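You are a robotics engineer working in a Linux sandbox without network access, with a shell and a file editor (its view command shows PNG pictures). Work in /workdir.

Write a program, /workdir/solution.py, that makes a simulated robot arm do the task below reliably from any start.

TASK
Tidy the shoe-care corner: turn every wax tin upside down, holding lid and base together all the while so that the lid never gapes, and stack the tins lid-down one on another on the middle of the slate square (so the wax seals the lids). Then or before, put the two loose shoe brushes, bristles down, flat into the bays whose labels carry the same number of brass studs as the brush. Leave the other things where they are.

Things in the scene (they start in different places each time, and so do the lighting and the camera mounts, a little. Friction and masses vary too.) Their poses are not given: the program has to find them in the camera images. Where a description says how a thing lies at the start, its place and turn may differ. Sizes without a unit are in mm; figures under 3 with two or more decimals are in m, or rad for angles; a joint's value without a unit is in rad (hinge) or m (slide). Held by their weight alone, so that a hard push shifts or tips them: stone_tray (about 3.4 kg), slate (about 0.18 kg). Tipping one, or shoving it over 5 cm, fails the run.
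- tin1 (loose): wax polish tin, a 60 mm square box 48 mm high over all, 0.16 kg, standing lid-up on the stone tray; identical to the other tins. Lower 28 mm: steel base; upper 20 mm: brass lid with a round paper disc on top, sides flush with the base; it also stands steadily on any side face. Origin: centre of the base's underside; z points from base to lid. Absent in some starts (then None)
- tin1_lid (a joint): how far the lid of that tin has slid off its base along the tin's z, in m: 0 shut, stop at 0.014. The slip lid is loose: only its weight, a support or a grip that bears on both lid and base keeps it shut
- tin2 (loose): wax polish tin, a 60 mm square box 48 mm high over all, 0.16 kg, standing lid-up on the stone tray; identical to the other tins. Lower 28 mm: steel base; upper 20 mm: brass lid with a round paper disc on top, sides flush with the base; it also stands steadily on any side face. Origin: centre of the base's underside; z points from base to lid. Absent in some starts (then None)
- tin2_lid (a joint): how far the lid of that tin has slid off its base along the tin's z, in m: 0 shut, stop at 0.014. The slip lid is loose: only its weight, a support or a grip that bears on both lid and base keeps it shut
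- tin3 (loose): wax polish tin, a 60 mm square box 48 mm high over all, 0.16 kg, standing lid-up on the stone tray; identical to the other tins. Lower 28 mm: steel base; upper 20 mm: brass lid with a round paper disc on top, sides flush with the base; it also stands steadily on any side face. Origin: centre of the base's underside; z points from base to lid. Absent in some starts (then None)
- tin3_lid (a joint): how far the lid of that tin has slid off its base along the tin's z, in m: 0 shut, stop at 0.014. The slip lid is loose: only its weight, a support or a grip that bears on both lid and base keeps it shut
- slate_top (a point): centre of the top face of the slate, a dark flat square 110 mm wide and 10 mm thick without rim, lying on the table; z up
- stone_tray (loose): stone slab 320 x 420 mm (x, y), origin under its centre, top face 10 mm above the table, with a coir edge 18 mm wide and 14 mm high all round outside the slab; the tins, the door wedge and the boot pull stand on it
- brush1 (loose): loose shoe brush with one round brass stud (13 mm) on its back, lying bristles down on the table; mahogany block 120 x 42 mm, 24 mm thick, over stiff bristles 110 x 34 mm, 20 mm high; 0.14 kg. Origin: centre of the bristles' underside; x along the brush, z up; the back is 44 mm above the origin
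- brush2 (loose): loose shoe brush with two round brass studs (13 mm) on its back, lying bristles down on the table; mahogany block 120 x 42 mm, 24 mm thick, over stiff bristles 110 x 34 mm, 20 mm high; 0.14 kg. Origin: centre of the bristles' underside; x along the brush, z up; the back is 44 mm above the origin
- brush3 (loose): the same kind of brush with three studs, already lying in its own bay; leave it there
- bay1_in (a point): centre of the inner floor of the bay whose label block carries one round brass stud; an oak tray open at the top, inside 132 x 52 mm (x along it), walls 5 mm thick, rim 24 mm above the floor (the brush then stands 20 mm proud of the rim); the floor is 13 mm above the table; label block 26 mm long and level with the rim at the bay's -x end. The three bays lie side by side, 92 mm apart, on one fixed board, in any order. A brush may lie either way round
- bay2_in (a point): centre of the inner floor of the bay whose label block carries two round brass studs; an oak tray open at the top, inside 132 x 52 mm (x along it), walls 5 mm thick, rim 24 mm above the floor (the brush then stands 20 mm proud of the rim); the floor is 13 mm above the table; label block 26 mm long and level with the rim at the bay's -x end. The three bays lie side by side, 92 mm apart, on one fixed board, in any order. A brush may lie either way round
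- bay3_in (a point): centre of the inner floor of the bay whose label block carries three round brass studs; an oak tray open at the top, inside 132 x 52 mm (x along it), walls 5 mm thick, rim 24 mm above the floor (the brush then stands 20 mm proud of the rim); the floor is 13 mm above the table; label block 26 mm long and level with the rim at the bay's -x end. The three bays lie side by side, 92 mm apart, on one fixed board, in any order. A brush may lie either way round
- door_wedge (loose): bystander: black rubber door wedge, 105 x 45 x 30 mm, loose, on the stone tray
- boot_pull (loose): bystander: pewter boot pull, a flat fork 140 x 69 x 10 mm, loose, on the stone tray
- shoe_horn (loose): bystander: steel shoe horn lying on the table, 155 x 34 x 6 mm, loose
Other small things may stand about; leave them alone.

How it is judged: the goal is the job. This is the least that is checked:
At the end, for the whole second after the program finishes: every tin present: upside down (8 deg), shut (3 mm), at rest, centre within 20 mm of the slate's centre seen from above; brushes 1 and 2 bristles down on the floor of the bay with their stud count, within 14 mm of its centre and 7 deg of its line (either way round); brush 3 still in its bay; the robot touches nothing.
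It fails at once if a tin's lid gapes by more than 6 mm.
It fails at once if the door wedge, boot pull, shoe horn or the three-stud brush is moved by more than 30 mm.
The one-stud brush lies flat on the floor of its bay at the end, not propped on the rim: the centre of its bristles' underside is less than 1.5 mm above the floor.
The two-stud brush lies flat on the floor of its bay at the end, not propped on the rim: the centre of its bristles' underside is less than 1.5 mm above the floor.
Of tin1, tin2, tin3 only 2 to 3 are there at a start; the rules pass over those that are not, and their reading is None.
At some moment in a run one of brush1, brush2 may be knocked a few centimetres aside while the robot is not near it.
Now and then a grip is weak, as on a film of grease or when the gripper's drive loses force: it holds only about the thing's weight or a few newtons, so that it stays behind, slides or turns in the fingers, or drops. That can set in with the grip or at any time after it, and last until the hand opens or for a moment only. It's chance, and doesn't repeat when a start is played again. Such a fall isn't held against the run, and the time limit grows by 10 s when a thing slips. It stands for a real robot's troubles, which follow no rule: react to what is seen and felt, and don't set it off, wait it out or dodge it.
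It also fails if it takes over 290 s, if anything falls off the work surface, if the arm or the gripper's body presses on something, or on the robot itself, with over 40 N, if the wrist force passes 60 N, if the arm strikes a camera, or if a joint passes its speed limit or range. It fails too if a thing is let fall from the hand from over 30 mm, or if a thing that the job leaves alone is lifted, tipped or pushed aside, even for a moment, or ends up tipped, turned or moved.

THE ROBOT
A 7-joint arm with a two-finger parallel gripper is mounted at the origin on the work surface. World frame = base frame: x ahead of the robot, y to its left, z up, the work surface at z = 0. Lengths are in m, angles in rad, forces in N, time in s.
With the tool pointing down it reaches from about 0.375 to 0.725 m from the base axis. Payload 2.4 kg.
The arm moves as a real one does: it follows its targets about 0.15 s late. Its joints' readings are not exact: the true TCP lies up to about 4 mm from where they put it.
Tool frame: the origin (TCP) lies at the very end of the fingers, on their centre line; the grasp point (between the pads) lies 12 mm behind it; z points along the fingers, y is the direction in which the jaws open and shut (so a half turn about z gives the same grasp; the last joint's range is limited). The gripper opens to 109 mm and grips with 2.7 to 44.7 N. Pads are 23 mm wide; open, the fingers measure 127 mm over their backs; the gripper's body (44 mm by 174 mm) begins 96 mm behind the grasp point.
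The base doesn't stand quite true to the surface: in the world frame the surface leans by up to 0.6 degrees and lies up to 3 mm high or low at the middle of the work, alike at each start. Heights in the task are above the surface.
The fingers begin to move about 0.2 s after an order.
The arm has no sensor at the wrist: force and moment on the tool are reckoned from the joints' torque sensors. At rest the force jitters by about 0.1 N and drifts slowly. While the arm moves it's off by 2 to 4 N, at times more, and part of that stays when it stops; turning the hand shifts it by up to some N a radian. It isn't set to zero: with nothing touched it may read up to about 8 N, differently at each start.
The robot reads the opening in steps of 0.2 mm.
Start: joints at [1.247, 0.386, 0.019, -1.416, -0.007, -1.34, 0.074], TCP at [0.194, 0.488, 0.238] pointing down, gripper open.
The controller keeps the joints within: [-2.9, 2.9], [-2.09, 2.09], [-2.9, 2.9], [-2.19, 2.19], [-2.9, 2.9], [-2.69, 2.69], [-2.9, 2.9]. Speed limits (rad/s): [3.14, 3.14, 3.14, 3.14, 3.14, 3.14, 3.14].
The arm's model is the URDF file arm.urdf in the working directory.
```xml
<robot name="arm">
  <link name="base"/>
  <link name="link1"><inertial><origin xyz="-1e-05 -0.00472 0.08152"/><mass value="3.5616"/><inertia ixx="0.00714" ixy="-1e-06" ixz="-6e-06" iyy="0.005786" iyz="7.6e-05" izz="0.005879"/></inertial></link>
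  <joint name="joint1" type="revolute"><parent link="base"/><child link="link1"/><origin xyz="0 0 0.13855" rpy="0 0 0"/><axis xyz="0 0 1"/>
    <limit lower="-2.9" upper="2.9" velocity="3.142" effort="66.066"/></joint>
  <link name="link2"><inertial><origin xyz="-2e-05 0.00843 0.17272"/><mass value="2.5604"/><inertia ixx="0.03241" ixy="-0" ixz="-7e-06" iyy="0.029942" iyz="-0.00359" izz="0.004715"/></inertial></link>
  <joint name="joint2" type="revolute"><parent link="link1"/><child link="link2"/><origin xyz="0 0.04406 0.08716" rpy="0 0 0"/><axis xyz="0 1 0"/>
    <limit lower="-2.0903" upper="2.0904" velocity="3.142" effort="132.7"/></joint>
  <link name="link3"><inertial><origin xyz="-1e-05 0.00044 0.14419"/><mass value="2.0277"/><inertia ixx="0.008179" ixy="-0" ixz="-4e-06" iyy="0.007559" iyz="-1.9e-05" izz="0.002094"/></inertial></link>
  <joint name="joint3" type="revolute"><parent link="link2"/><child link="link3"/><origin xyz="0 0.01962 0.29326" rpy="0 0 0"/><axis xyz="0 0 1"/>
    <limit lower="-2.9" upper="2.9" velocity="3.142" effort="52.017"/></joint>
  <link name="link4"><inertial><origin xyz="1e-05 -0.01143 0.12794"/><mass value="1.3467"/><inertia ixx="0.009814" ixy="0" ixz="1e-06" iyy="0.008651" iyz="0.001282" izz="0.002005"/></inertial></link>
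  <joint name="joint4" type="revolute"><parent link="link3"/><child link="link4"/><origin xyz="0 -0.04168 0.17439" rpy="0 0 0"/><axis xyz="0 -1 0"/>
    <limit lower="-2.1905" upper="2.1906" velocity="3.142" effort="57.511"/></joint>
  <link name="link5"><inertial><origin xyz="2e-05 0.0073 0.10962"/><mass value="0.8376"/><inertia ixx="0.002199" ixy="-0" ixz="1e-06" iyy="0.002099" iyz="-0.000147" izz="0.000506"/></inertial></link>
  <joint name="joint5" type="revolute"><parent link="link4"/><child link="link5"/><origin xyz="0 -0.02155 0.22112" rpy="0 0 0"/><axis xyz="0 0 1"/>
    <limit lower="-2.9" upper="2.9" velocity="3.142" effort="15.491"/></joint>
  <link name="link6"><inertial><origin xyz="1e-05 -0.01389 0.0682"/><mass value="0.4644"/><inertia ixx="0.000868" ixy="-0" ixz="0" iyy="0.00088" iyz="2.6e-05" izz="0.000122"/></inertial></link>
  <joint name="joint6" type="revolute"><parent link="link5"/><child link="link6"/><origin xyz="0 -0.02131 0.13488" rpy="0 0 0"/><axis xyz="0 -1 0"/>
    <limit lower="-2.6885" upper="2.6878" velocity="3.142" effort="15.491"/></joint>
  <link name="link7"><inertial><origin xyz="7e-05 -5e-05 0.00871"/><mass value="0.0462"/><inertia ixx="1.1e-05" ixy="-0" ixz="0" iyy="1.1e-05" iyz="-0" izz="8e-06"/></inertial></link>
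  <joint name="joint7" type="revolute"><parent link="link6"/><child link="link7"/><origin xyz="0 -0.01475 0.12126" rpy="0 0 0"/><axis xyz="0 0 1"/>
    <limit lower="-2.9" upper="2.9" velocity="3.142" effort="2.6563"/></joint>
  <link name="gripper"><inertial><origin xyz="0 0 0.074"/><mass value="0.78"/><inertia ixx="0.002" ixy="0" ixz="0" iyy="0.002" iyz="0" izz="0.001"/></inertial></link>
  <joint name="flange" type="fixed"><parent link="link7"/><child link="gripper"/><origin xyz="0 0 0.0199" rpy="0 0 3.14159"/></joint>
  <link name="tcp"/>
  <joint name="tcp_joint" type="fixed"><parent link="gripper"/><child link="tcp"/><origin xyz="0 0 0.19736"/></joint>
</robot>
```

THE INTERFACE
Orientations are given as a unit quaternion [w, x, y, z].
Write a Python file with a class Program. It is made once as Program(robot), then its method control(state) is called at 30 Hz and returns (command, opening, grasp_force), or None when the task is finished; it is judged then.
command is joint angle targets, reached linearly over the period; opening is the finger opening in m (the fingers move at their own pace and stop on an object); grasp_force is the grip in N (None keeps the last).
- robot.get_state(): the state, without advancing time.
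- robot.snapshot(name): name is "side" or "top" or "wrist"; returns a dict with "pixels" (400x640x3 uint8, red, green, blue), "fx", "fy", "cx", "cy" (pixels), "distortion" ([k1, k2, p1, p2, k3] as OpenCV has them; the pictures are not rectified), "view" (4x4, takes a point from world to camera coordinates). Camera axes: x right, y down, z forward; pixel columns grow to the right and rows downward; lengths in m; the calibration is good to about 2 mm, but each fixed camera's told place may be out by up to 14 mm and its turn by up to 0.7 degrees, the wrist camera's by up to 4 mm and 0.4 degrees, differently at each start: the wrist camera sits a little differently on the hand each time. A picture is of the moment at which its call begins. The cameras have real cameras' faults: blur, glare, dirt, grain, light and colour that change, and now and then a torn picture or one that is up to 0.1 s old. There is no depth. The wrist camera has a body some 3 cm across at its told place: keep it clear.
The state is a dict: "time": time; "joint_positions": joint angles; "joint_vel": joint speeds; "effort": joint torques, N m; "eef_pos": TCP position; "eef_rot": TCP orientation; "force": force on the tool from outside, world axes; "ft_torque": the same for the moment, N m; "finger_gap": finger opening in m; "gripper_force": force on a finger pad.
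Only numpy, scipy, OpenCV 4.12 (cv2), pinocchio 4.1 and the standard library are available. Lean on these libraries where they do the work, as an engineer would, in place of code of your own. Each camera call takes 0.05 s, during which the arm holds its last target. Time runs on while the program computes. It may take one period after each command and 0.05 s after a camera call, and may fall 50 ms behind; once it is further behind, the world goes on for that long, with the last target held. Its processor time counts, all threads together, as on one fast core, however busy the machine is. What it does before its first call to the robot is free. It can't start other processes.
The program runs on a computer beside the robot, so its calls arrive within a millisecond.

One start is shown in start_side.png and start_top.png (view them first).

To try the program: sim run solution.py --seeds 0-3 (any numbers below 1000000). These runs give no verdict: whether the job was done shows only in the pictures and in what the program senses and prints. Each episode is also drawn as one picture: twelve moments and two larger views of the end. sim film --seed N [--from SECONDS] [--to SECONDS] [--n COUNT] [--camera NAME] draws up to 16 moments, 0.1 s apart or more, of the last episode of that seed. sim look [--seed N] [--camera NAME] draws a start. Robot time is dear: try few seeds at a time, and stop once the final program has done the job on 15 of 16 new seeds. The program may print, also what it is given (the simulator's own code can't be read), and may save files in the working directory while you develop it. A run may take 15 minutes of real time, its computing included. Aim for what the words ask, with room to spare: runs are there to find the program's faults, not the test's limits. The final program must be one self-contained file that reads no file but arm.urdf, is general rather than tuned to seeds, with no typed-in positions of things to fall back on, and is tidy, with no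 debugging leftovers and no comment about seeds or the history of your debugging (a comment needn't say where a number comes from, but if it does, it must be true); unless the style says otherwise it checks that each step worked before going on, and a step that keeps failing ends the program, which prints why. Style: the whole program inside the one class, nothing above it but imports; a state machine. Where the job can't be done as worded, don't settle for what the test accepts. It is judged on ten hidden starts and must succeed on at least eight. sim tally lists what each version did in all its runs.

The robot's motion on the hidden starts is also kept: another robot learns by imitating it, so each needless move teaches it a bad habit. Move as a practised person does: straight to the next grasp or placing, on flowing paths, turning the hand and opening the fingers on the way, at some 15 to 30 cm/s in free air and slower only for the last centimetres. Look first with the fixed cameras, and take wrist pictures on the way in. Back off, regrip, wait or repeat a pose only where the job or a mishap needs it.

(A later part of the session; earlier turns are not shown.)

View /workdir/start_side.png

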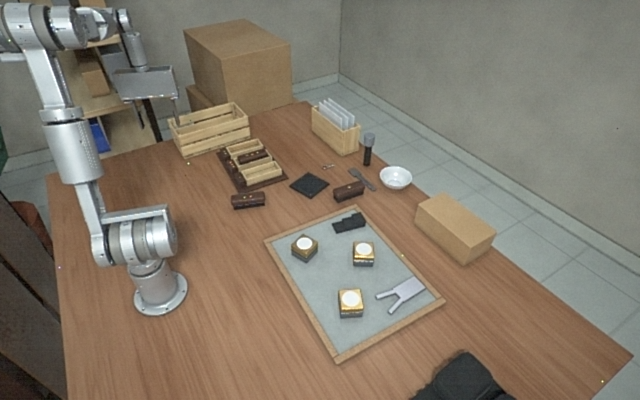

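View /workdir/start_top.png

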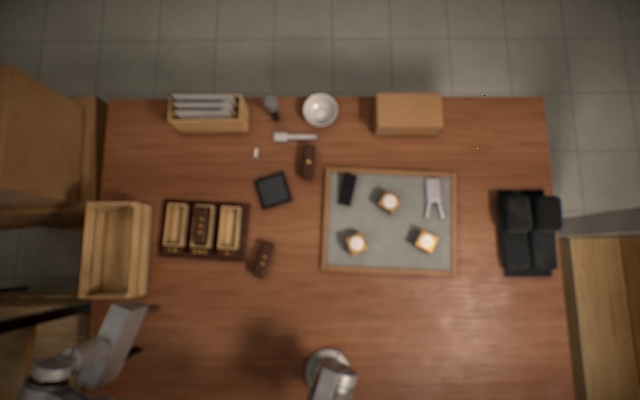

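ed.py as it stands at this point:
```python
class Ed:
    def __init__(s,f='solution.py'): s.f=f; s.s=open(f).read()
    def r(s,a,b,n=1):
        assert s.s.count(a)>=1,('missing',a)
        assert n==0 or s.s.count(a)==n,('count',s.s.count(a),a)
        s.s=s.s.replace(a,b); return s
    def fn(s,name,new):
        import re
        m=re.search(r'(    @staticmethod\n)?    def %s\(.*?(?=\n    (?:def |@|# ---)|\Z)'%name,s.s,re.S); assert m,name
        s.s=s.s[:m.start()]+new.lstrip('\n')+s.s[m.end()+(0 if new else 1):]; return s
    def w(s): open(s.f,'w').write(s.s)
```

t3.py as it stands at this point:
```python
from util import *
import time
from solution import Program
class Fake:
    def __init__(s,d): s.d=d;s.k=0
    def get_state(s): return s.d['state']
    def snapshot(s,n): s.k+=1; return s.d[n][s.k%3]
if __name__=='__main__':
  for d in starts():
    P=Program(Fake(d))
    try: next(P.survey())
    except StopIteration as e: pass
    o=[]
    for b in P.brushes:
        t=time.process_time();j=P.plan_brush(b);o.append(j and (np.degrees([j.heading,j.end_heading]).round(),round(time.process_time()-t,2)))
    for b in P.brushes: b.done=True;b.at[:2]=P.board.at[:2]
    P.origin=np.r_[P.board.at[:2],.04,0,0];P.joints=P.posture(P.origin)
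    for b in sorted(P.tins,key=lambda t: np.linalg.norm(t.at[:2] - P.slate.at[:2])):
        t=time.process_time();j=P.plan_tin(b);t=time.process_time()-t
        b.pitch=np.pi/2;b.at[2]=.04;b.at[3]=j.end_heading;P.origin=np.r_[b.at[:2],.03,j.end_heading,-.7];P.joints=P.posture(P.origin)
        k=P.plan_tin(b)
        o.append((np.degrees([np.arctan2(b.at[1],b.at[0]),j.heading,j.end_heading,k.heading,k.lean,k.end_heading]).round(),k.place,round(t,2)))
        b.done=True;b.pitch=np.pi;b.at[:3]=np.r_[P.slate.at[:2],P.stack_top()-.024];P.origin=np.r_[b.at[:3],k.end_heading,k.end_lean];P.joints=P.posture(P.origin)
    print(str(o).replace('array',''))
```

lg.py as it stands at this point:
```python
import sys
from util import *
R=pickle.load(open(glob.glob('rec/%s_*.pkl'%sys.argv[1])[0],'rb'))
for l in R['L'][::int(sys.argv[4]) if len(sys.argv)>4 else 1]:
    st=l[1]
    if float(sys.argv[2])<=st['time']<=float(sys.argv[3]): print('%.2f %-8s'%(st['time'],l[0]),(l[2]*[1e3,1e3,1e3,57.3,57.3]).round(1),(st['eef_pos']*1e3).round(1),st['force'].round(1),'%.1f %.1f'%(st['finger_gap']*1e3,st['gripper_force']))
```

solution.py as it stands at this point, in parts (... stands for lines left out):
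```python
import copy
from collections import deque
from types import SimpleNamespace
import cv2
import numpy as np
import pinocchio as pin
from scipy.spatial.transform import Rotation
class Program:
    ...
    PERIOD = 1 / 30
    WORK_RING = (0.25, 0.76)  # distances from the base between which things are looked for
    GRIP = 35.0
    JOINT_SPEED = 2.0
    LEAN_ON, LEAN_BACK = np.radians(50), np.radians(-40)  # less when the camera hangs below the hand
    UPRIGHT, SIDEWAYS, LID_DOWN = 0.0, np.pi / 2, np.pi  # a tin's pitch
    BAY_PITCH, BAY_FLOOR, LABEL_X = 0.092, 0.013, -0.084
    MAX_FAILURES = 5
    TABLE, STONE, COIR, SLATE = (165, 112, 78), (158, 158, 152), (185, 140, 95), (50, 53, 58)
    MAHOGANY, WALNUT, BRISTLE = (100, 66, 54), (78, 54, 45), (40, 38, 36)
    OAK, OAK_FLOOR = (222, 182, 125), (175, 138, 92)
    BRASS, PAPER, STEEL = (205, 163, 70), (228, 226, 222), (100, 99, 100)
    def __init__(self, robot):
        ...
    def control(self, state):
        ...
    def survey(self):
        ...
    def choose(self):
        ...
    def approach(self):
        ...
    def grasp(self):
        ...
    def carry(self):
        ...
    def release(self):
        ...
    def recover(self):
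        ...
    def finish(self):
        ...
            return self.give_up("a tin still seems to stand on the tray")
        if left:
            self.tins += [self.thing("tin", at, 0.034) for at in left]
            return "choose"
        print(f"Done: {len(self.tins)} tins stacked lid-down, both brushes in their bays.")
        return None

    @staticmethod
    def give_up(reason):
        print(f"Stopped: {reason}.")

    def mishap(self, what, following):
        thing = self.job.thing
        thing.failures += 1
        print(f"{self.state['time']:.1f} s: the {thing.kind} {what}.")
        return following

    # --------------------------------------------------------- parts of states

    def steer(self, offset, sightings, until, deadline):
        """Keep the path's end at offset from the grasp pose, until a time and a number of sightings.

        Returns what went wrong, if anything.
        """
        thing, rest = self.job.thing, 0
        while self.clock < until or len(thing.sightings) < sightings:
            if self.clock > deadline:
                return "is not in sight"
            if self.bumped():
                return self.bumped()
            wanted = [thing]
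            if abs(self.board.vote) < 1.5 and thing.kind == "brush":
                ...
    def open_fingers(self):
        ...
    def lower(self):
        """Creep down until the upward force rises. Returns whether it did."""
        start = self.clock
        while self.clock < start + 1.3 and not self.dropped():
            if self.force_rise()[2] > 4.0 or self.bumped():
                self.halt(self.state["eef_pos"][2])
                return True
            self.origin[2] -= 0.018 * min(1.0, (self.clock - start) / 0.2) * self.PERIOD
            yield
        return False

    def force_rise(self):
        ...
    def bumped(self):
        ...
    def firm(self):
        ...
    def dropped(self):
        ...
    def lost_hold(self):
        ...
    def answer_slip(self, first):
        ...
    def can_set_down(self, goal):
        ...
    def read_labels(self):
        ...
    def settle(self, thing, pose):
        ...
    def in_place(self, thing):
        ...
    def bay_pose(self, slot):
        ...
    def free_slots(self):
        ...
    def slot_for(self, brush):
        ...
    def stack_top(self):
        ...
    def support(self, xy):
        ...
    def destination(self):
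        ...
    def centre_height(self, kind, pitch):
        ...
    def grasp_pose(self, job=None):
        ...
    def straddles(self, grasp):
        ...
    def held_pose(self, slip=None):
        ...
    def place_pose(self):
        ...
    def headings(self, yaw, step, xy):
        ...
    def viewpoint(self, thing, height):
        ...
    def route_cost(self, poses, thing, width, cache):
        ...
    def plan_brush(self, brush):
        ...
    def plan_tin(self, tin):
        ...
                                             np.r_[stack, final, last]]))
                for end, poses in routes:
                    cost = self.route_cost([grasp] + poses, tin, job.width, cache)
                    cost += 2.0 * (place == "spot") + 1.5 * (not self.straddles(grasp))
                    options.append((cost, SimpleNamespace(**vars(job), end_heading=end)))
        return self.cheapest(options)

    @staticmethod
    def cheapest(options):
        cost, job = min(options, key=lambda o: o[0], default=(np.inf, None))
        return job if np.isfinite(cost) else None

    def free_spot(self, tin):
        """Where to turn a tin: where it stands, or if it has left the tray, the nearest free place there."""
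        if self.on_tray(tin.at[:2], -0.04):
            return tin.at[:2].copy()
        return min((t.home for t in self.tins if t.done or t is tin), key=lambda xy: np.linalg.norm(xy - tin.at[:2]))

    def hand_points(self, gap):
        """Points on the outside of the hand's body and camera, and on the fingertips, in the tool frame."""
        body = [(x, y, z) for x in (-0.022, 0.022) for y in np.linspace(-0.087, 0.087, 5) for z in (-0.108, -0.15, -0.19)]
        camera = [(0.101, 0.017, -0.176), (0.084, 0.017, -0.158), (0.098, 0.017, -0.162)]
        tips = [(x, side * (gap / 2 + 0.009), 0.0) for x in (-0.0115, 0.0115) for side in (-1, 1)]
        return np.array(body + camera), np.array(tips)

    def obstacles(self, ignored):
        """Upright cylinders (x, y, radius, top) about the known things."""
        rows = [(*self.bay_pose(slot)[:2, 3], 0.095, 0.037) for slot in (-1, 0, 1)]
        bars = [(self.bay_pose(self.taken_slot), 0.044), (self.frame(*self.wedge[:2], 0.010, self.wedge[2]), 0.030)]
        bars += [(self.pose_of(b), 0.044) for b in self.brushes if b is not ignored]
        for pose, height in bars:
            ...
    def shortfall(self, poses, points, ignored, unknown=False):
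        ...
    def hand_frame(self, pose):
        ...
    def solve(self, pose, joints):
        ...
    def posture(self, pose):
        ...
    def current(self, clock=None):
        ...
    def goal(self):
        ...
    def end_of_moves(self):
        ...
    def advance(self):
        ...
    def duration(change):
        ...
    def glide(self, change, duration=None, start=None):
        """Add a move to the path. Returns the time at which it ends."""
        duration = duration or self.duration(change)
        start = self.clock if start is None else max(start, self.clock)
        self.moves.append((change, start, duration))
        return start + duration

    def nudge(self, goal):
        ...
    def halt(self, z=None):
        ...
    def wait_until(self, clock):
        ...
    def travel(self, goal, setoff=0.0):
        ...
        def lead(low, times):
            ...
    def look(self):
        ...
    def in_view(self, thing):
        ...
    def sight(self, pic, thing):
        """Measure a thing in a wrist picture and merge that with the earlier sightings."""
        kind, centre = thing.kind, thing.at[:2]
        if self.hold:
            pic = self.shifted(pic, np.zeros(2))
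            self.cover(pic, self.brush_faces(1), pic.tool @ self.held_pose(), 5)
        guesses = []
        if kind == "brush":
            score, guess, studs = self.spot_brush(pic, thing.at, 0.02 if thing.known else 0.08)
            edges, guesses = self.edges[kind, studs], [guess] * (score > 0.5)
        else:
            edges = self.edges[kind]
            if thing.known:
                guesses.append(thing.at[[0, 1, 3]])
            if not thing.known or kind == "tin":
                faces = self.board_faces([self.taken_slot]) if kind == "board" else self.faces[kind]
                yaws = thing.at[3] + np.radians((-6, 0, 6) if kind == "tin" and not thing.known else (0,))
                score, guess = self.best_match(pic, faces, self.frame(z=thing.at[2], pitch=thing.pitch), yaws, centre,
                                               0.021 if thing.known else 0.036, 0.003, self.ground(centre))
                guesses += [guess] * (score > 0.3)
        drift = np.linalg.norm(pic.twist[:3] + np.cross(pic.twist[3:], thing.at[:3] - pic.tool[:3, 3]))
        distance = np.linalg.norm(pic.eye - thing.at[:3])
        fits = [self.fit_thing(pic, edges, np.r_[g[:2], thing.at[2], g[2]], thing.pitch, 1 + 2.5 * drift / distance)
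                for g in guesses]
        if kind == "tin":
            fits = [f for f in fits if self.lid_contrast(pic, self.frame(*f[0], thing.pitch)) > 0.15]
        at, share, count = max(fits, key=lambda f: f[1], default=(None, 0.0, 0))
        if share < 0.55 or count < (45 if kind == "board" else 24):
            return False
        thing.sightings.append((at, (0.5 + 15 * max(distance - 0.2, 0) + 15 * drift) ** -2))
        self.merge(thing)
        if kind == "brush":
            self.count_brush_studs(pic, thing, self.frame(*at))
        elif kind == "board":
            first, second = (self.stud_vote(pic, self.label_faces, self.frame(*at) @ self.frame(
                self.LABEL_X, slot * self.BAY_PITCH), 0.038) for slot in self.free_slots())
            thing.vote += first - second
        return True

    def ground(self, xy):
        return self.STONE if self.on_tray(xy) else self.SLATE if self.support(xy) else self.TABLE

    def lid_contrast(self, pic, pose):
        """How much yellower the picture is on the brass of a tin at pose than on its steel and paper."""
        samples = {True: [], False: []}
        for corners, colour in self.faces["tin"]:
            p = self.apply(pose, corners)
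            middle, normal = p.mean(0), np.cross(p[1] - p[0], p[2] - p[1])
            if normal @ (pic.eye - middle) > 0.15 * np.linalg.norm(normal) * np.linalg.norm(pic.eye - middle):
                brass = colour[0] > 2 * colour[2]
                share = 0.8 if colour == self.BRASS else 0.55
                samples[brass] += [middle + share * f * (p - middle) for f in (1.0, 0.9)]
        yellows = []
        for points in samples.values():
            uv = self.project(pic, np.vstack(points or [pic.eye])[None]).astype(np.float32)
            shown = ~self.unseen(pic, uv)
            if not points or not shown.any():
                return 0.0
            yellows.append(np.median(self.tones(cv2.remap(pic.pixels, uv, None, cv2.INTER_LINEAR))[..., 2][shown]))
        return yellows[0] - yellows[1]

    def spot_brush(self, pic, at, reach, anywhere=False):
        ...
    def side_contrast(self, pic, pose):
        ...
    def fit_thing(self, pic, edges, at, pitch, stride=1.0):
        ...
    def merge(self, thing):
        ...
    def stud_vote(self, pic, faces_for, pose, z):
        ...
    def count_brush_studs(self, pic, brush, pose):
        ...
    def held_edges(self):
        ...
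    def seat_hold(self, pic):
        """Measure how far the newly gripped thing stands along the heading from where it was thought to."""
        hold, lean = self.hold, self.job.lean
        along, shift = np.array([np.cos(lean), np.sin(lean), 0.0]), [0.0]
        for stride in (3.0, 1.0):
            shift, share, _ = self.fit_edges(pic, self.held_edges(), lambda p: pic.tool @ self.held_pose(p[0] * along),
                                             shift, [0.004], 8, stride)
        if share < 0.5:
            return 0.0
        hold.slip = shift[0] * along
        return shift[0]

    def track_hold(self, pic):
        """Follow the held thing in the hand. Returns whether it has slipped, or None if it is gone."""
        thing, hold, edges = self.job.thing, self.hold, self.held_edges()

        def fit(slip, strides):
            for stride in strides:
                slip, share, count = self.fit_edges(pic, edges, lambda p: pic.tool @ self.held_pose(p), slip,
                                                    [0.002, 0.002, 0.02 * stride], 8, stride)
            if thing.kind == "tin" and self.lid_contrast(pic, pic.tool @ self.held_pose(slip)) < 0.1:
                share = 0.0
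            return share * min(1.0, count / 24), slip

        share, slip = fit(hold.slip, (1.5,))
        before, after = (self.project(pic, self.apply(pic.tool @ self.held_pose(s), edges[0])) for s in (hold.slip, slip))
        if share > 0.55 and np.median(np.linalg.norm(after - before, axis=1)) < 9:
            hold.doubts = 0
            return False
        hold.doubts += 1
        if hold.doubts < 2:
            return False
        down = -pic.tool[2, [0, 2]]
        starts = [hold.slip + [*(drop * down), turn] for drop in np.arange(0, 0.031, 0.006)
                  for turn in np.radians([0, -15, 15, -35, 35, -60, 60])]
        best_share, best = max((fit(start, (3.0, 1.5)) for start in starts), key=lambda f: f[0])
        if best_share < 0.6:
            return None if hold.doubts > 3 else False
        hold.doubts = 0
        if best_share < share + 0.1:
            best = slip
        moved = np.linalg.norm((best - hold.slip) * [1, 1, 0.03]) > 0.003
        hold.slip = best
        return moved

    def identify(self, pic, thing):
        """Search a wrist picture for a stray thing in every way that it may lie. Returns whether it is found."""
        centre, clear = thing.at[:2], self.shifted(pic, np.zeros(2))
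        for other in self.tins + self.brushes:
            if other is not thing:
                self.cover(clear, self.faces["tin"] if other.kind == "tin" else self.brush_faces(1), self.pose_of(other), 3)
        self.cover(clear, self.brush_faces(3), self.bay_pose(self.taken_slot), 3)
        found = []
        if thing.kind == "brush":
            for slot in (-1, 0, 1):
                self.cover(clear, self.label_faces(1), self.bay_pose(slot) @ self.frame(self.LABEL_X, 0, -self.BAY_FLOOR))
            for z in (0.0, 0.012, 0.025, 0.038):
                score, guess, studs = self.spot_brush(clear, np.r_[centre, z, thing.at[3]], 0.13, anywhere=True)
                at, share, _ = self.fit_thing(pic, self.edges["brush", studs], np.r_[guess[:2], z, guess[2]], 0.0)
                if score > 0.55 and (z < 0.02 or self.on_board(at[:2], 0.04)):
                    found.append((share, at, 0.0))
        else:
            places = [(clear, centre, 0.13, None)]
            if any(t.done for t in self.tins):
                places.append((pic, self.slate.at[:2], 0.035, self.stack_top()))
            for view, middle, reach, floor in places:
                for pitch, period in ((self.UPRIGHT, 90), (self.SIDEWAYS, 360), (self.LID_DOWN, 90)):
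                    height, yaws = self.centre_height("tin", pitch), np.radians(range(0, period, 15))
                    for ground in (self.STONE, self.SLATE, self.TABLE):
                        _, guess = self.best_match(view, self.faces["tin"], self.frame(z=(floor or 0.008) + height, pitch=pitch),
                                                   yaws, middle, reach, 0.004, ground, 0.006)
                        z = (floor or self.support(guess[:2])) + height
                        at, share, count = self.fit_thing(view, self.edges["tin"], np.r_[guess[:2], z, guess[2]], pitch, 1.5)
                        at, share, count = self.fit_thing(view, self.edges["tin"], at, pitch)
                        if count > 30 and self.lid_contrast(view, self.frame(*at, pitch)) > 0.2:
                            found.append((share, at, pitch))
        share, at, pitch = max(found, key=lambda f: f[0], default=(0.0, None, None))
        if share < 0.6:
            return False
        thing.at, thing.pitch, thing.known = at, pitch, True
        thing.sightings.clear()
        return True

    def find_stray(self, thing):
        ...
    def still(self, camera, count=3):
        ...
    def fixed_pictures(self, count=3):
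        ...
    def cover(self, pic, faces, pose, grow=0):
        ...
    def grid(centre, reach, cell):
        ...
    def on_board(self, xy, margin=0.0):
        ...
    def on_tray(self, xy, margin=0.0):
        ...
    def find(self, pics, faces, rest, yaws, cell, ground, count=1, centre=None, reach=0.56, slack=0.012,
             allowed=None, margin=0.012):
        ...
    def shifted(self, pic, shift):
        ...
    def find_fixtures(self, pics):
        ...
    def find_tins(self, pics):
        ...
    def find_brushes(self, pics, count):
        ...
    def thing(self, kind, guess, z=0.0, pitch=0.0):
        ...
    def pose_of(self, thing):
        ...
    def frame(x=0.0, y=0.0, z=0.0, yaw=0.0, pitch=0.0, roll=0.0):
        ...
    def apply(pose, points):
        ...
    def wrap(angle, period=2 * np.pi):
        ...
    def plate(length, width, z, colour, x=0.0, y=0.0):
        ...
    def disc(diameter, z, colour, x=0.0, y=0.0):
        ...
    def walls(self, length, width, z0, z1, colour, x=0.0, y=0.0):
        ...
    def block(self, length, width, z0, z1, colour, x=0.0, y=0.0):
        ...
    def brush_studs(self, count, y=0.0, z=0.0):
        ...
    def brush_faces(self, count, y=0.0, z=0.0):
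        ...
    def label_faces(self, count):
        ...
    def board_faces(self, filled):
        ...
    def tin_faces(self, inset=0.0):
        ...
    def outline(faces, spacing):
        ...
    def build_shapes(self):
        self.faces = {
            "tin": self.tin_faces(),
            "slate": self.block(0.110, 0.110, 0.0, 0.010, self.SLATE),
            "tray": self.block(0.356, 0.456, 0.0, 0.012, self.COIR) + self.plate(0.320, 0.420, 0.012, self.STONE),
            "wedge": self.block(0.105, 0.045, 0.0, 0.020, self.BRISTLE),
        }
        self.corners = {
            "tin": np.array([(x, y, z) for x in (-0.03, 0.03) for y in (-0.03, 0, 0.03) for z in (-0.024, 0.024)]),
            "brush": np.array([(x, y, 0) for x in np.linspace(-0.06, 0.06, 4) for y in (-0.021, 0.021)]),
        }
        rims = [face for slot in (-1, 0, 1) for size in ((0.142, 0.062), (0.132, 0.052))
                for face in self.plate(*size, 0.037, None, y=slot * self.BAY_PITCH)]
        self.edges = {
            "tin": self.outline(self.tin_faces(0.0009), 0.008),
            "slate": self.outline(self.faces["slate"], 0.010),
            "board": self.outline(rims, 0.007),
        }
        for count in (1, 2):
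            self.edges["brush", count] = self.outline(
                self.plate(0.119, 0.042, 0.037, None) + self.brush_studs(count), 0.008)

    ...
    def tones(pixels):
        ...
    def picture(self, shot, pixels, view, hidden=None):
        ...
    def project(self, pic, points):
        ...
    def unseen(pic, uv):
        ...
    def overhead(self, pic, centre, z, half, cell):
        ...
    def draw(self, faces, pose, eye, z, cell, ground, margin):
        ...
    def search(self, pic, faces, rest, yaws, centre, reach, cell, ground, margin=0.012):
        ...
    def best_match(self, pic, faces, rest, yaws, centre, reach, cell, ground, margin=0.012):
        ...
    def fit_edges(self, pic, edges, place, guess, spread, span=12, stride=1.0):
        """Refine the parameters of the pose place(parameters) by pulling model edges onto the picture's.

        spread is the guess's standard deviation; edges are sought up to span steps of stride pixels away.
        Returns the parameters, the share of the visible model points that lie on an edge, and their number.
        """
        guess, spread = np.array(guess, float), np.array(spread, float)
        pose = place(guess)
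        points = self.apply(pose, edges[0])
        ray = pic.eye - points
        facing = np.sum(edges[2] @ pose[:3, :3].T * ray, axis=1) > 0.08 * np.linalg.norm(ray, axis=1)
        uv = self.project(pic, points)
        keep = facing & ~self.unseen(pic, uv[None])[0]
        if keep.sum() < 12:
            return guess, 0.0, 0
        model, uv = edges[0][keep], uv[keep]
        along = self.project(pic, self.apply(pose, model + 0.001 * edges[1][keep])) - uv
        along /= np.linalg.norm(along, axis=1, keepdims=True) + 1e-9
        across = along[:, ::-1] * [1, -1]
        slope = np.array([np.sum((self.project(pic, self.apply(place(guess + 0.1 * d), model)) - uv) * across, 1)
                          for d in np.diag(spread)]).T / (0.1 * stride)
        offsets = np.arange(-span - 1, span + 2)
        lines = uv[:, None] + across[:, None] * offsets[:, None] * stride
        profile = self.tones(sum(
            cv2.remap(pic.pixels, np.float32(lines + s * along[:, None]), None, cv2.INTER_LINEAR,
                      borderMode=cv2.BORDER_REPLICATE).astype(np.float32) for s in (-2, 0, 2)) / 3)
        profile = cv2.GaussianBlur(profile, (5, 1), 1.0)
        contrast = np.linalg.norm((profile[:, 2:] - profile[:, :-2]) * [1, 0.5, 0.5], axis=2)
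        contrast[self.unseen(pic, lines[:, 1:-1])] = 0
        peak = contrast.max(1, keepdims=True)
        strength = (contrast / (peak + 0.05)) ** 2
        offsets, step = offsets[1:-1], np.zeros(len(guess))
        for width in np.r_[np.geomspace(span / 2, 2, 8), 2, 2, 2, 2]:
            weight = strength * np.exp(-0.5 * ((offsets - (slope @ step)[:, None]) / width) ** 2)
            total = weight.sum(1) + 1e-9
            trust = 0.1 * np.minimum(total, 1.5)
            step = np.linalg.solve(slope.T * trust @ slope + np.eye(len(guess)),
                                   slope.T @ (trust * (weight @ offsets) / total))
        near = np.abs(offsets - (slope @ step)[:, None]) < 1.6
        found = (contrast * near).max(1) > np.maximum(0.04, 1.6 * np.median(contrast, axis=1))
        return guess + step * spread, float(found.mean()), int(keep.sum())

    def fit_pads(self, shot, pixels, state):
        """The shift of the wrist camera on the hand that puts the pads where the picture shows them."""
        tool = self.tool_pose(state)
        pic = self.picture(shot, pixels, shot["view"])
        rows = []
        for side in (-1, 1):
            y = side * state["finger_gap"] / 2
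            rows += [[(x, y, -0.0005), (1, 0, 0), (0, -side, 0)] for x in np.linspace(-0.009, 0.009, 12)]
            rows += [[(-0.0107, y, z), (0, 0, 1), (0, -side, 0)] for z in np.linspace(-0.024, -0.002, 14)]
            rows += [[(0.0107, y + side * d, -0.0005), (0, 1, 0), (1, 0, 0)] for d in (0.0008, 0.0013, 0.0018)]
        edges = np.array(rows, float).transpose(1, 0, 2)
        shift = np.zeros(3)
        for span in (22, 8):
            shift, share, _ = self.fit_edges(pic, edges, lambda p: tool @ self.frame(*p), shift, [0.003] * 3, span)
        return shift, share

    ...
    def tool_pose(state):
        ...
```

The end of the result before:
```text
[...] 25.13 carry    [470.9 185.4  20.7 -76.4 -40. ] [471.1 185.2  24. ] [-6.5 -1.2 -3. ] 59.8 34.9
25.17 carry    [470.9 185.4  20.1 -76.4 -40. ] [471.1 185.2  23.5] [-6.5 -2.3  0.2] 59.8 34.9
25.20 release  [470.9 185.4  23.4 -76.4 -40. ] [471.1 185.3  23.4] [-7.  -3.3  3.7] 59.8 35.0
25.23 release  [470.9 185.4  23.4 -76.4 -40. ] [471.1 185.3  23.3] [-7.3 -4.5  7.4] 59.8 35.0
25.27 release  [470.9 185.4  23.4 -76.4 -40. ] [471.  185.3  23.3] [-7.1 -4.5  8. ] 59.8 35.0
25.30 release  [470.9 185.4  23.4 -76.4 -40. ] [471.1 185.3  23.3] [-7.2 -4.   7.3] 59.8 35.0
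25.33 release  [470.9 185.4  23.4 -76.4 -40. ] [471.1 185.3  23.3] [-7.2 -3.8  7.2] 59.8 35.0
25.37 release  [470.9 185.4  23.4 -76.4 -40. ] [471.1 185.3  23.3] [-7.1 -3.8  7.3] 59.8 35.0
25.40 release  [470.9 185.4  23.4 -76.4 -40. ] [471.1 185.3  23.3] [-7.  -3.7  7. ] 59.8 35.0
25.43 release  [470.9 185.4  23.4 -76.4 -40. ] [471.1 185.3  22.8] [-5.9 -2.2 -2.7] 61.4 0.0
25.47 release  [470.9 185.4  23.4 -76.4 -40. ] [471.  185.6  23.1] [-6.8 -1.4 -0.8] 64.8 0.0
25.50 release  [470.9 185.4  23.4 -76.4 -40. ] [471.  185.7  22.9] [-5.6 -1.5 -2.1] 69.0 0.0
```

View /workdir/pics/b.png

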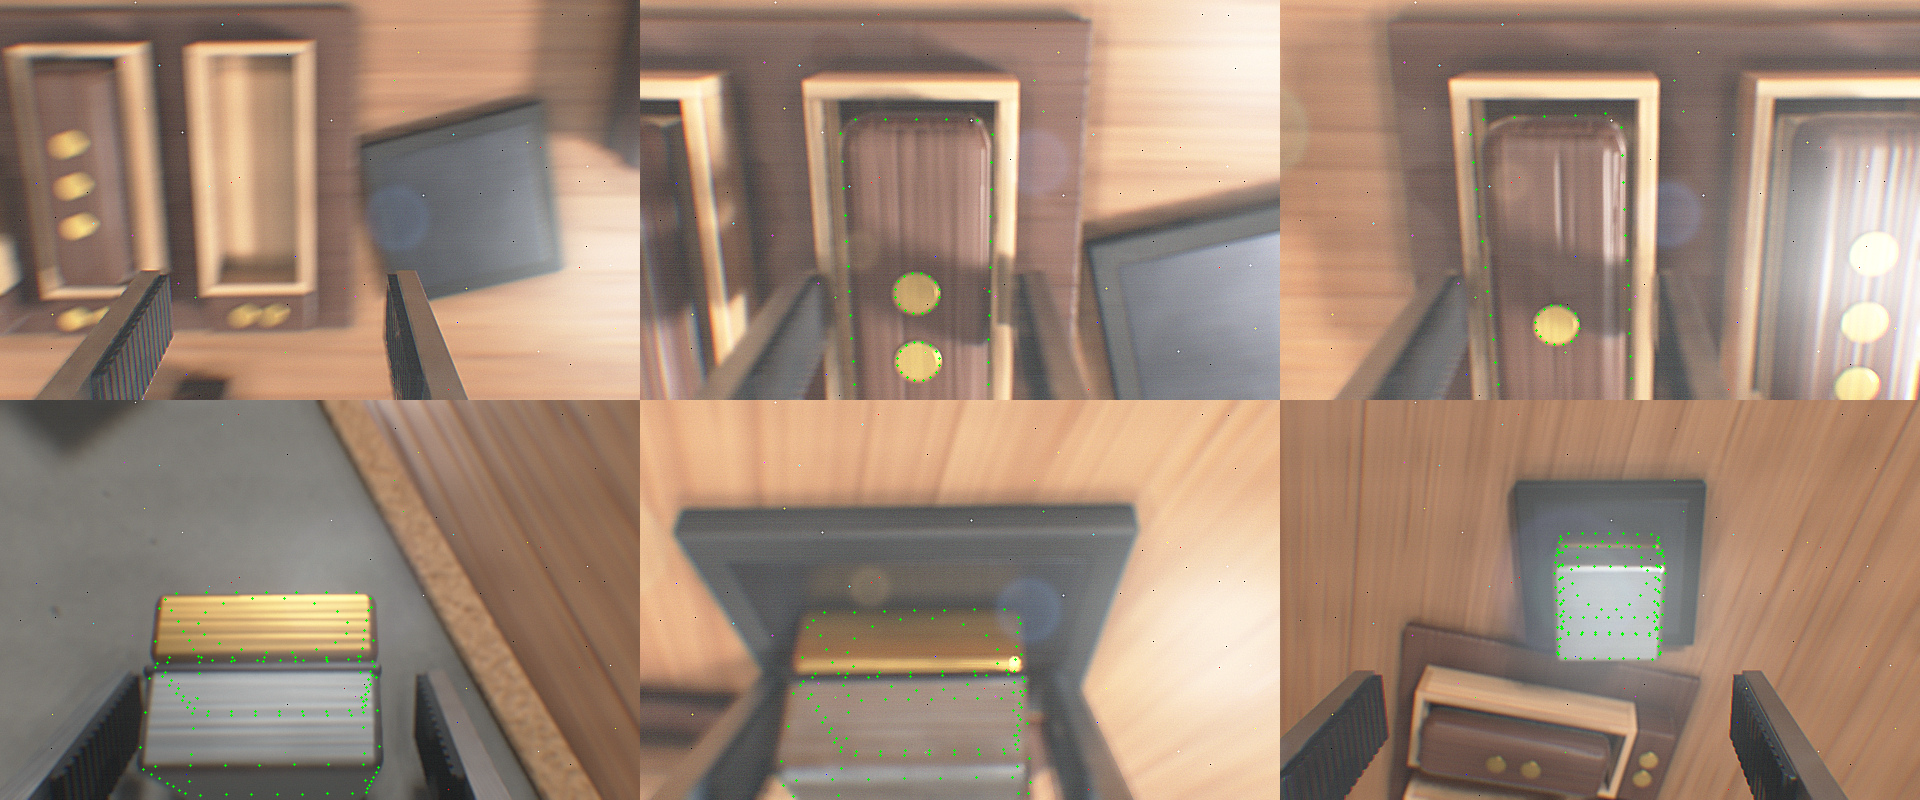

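```bash
cd /workdir; python3 - <<'E'
from ed import Ed
e=Ed()
e.fn('outline','''
    @staticmethod
    def outline(faces, spacing, solid=False):
        """Points along the faces' edges, each with the edge's direction and the normals on its two sides.

        The second normal is zero except at the outer edges of a solid box about the origin.
        """
        rows = []
        for corners, _ in faces:
            normal = np.cross(corners[1] - corners[0], corners[2] - corners[1])
            normal /= np.linalg.norm(normal)
            for a, b in zip(corners, np.roll(corners, -1, axis=0)):
                length = np.linalg.norm(b - a)
                along, count = (b - a) / length, max(1, round(length / spacing))
                beyond = np.cross(along, normal)
                beyond *= solid and len(corners) == 4 and a @ beyond > 0.01
                rows += [[a + (b - a) * (i + 0.5) / count, along, normal, beyond] for i in range(count)]
        return np.array(rows).transpose(1, 0, 2)
''')
e.r('self.tin_faces(0.0009), 0.008)','self.tin_faces(0.0009), 0.005, solid=True)')
e.r('''        facing = np.sum(edges[2] @ pose[:3, :3].T * ray, axis=1) > 0.08 * np.linalg.norm(ray, axis=1)
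''','''        facing = np.sum(edges[2:] @ pose[:3, :3].T * ray, axis=2) > 0.08 * np.linalg.norm(ray, axis=1)
''').r("        keep = facing & ~self.unseen(pic, uv[None])[0]\n","        # A rounded edge between two visible faces has no sharp place in the picture.\n        keep = facing[0] & ~facing[1] & ~self.unseen(pic, uv[None])[0]\n")
e.r("        edges = np.array(rows, float).transpose(1, 0, 2)","        edges = np.array([row + [(0, 0, 0)] for row in rows], float).transpose(1, 0, 2)")
e.r("0.003, self.ground(centre))","0.003, ground)").r('''                score, guess = self.best_match(pic, faces, self.frame(z=thing.at[2], pitch''','''                ground = self.ground(centre) if kind == "tin" else self.TABLE
                score, guess = self.best_match(pic, faces, self.frame(z=thing.at[2], pitch''')
e.r('''        fits = [self.fit_thing(pic, edges, np.r_[g[:2], thing.at[2], g[2]], thing.pitch, 1 + 2.5 * drift / distance)
                for g in guesses]
        if kind == "tin":
            fits = [f for f in fits if self.lid_contrast(pic, self.frame(*f[0], thing.pitch)) > 0.15]
''','''        stride = max(1.0, (0.3 + 2.5 * drift) / distance)
        fits = [self.fit_thing(pic, edges, np.r_[g[:2], thing.at[2], g[2]], thing.pitch, stride) for g in guesses]
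        if kind == "tin":
            fits = [f for f in fits if self.lid_agrees(pic, self.frame(*f[0], thing.pitch))]
''')
e.r("    def lid_contrast(",'''    def lid_agrees(self, pic, pose):
        """Whether the brass is where pose has it. A lid underneath is in shadow and may show no colour."""
        return self.lid_contrast(pic, pose) > (-0.1 if pose[2, 2] < -0.8 else 0.12)

    def lid_contrast(''')
e.r('''self.lid_contrast(pic, pic.tool @ self.held_pose(slip)) < 0.1:''','''not self.lid_agrees(pic, pic.tool @ self.held_pose(slip)):''')
e.r("share, slip = fit(hold.slip, (1.5,))","share, slip = fit(hold.slip, (3.5, 1.7))").r("[0.002, 0.002, 0.02 * stride]","[0.001 * stride, 0.001 * stride, 0.01 * stride]").r("fit(start, (3.0, 1.5))","fit(start, (3.5, 1.7))")
e.r("if share > 0.55 and np.median","if share > 0.5 and np.median").r("for stride in (3.0, 1.0):","for stride in (3.5, 1.5):")
e.r('''                        if count > 30 and self.lid_contrast(view, self.frame(*at, pitch)) > 0.2:
                            found.append((share, at, pitch))''','''                        pose = self.frame(*at, pitch)
                        if count > 30 and self.lid_agrees(view, pose):
                            found.append((share + 0.3 * min(self.lid_contrast(view, pose), 0.4), at, pitch))''')
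e.r('''        start = self.clock
        while self.clock < start + 1.3 and not self.dropped():''','''        start, depth = self.clock, 0.0
        while depth < 0.02 and not self.dropped():''').r('''            self.origin[2] -= 0.018 * min(1.0, (self.clock - start) / 0.2) * self.PERIOD
''','''            aside = np.linalg.norm(self.state["eef_pos"][:2] - self.goal()[:2])
            if aside < 0.002 or self.job.place != "bay" or self.clock > start + 0.8:
                step = 0.02 * min(1.0, (self.clock - start) / 0.2) * self.PERIOD
                self.origin[2] -= step
                depth += step
''')
e.w()
E
cat > rp.py <<'E'
from t3 import *
from types import SimpleNamespace as NS
def load(k):
    R=pickle.load(open(glob.glob('rec/%s_*.pkl'%k)[0],'rb'))
    P=Program(Fake(starts()[0]));P.mount_shift=R['mount'];T=[NS(**t) for t in R['things']]
    P.slate,P.board=T[:2];P.brushes=T[2:4];P.tins=T[4:];P.tray=R['tray'];P.taken_slot=R['taken'];P.camera_shifts=R['shifts']
    return R,P
def repic(R,P,i):
    n,t,d=R['shots'][i];st=min(R['L'],key=lambda l:abs(l[1]['time']-t))[1]
    P.state=st;P.robot=NS(snapshot=lambda n:dict(d,pixels=cv2.imdecode(d['pixels'],1)))
    g=P.look();next(g)
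    try: next(g)
    except StopIteration as e: return e.value
if __name__=='__main__':
  R,P=load(4)
  for n in R['N']:
    if n[0] in('sight','hold','seat') and n[2]=='tin' and n[5]:
        pic=repic(R,P,n[9]);T=n[5][3];p=[0,0,0];dist=np.linalg.norm(pic.eye-T[:3,3])
        for s in(3.5,1.7): p,sh,c=P.fit_edges(pic,P.edges['tin'],lambda p:T@P.frame(*p),p,[.001*s]*3,8,s)
        print(n[0],'%.2f'%n[1],'%.2f'%n[5][0][1],'%.2f'%sh,c,(p*1e3).round(1))
    if n[0]=='ident':
        pic=repic(R,P,n[9]);t=P.tins[1];t=[t for t in P.tins if t.known][0];t.at[:2]=[.45,.16]
        print(P.identify(pic,t),t.at,t.pitch)
E
python3 rp.py
```

```text
sight 15.80 0.57 0.52 52 [-5.4 -1.9  4.7]
sight 16.02 0.65 0.47 118 [-4.4  0.3  1.3]
sight 16.23 0.72 0.50 118 [-7.9 -0.2  1.9]
sight 16.45 0.78 0.58 118 [-8.3 -0.3  0.6]
sight 16.53 0.79 0.56 118 [-8.1 -0.2  0. ]
sight 16.75 0.85 0.96 118 [ 0.6 -0.  -0.5]
sight 16.97 0.70 0.61 118 [-7.9 -0.1 -2. ]
seat 17.72 0.85 1.00 49 [-2.2 -0.1 -3.8]
hold 18.00 1.00 1.00 50 [-1.5 -0.1 -2.2]
hold 18.22 1.00 0.96 49 [-1.3 -0.1 -1.9]
hold 18.43 0.95 1.00 50 [-0.5 -0.1 -1.2]
hold 18.65 1.00 1.00 49 [-0.9 -0.1 -1.6]
hold 18.87 1.00 0.98 49 [-1.  -0.  -1.6]
hold 19.08 0.95 1.00 49 [-0.8  0.1 -1.2]
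sight 21.40 0.58 0.94 62 [2.4 0.6 0. ]
sight 21.62 0.56 0.51 86 [2.  0.1 0.7]
seat 22.37 0.63 0.50 38 [ 0.4  0.1 -1.2]
hold 22.65 0.60 0.51 39 [-0.   0.2 -0.5]
hold 22.87 0.60 0.61 38 [-0.4  0.2 -1. ]
hold 23.08 0.57 0.49 39 [-0.5  0.2 -1.5]
hold 23.30 0.63 0.49 39 [-0.2  0.3 -1. ]
hold 23.52 0.60 0.50 38 [ 0.   0.1 -1. ]
hold 23.73 0.74 0.67 39 [-0.1  0.3 -0.5]
hold 23.95 0.63 0.68 38 [-0.5 -0.1 -0.4]
hold 24.17 0.83 0.81 37 [-1.1 -0.4 -0.5]
hold 24.38 0.80 0.97 37 [-0.8 -0.3 -0.2]
sight 25.57 0.43 0.94 54 [ 1.1 -0.1 -0.2]
sight 25.65 0.43 0.93 57 [0.3 0.  0.1]
sight 25.73 0.48 0.89 57 [ 0.2 -0.1  0.2]
True [0.5031 0.1453 0.0344 0.2469] 3.141592653589793
False [0.45   0.16   0.0344 0.2469] 3.141592653589793
True [0.4515 0.1351 0.0341 0.2473] 3.141592653589793
True [0.4515 0.1351 0.0341 0.2482] 3.141592653589793
True [0.4523 0.1351 0.034  0.2499] 3.141592653589793
True [ 0.4591  0.285   0.0245 -0.0026] 0.0
```

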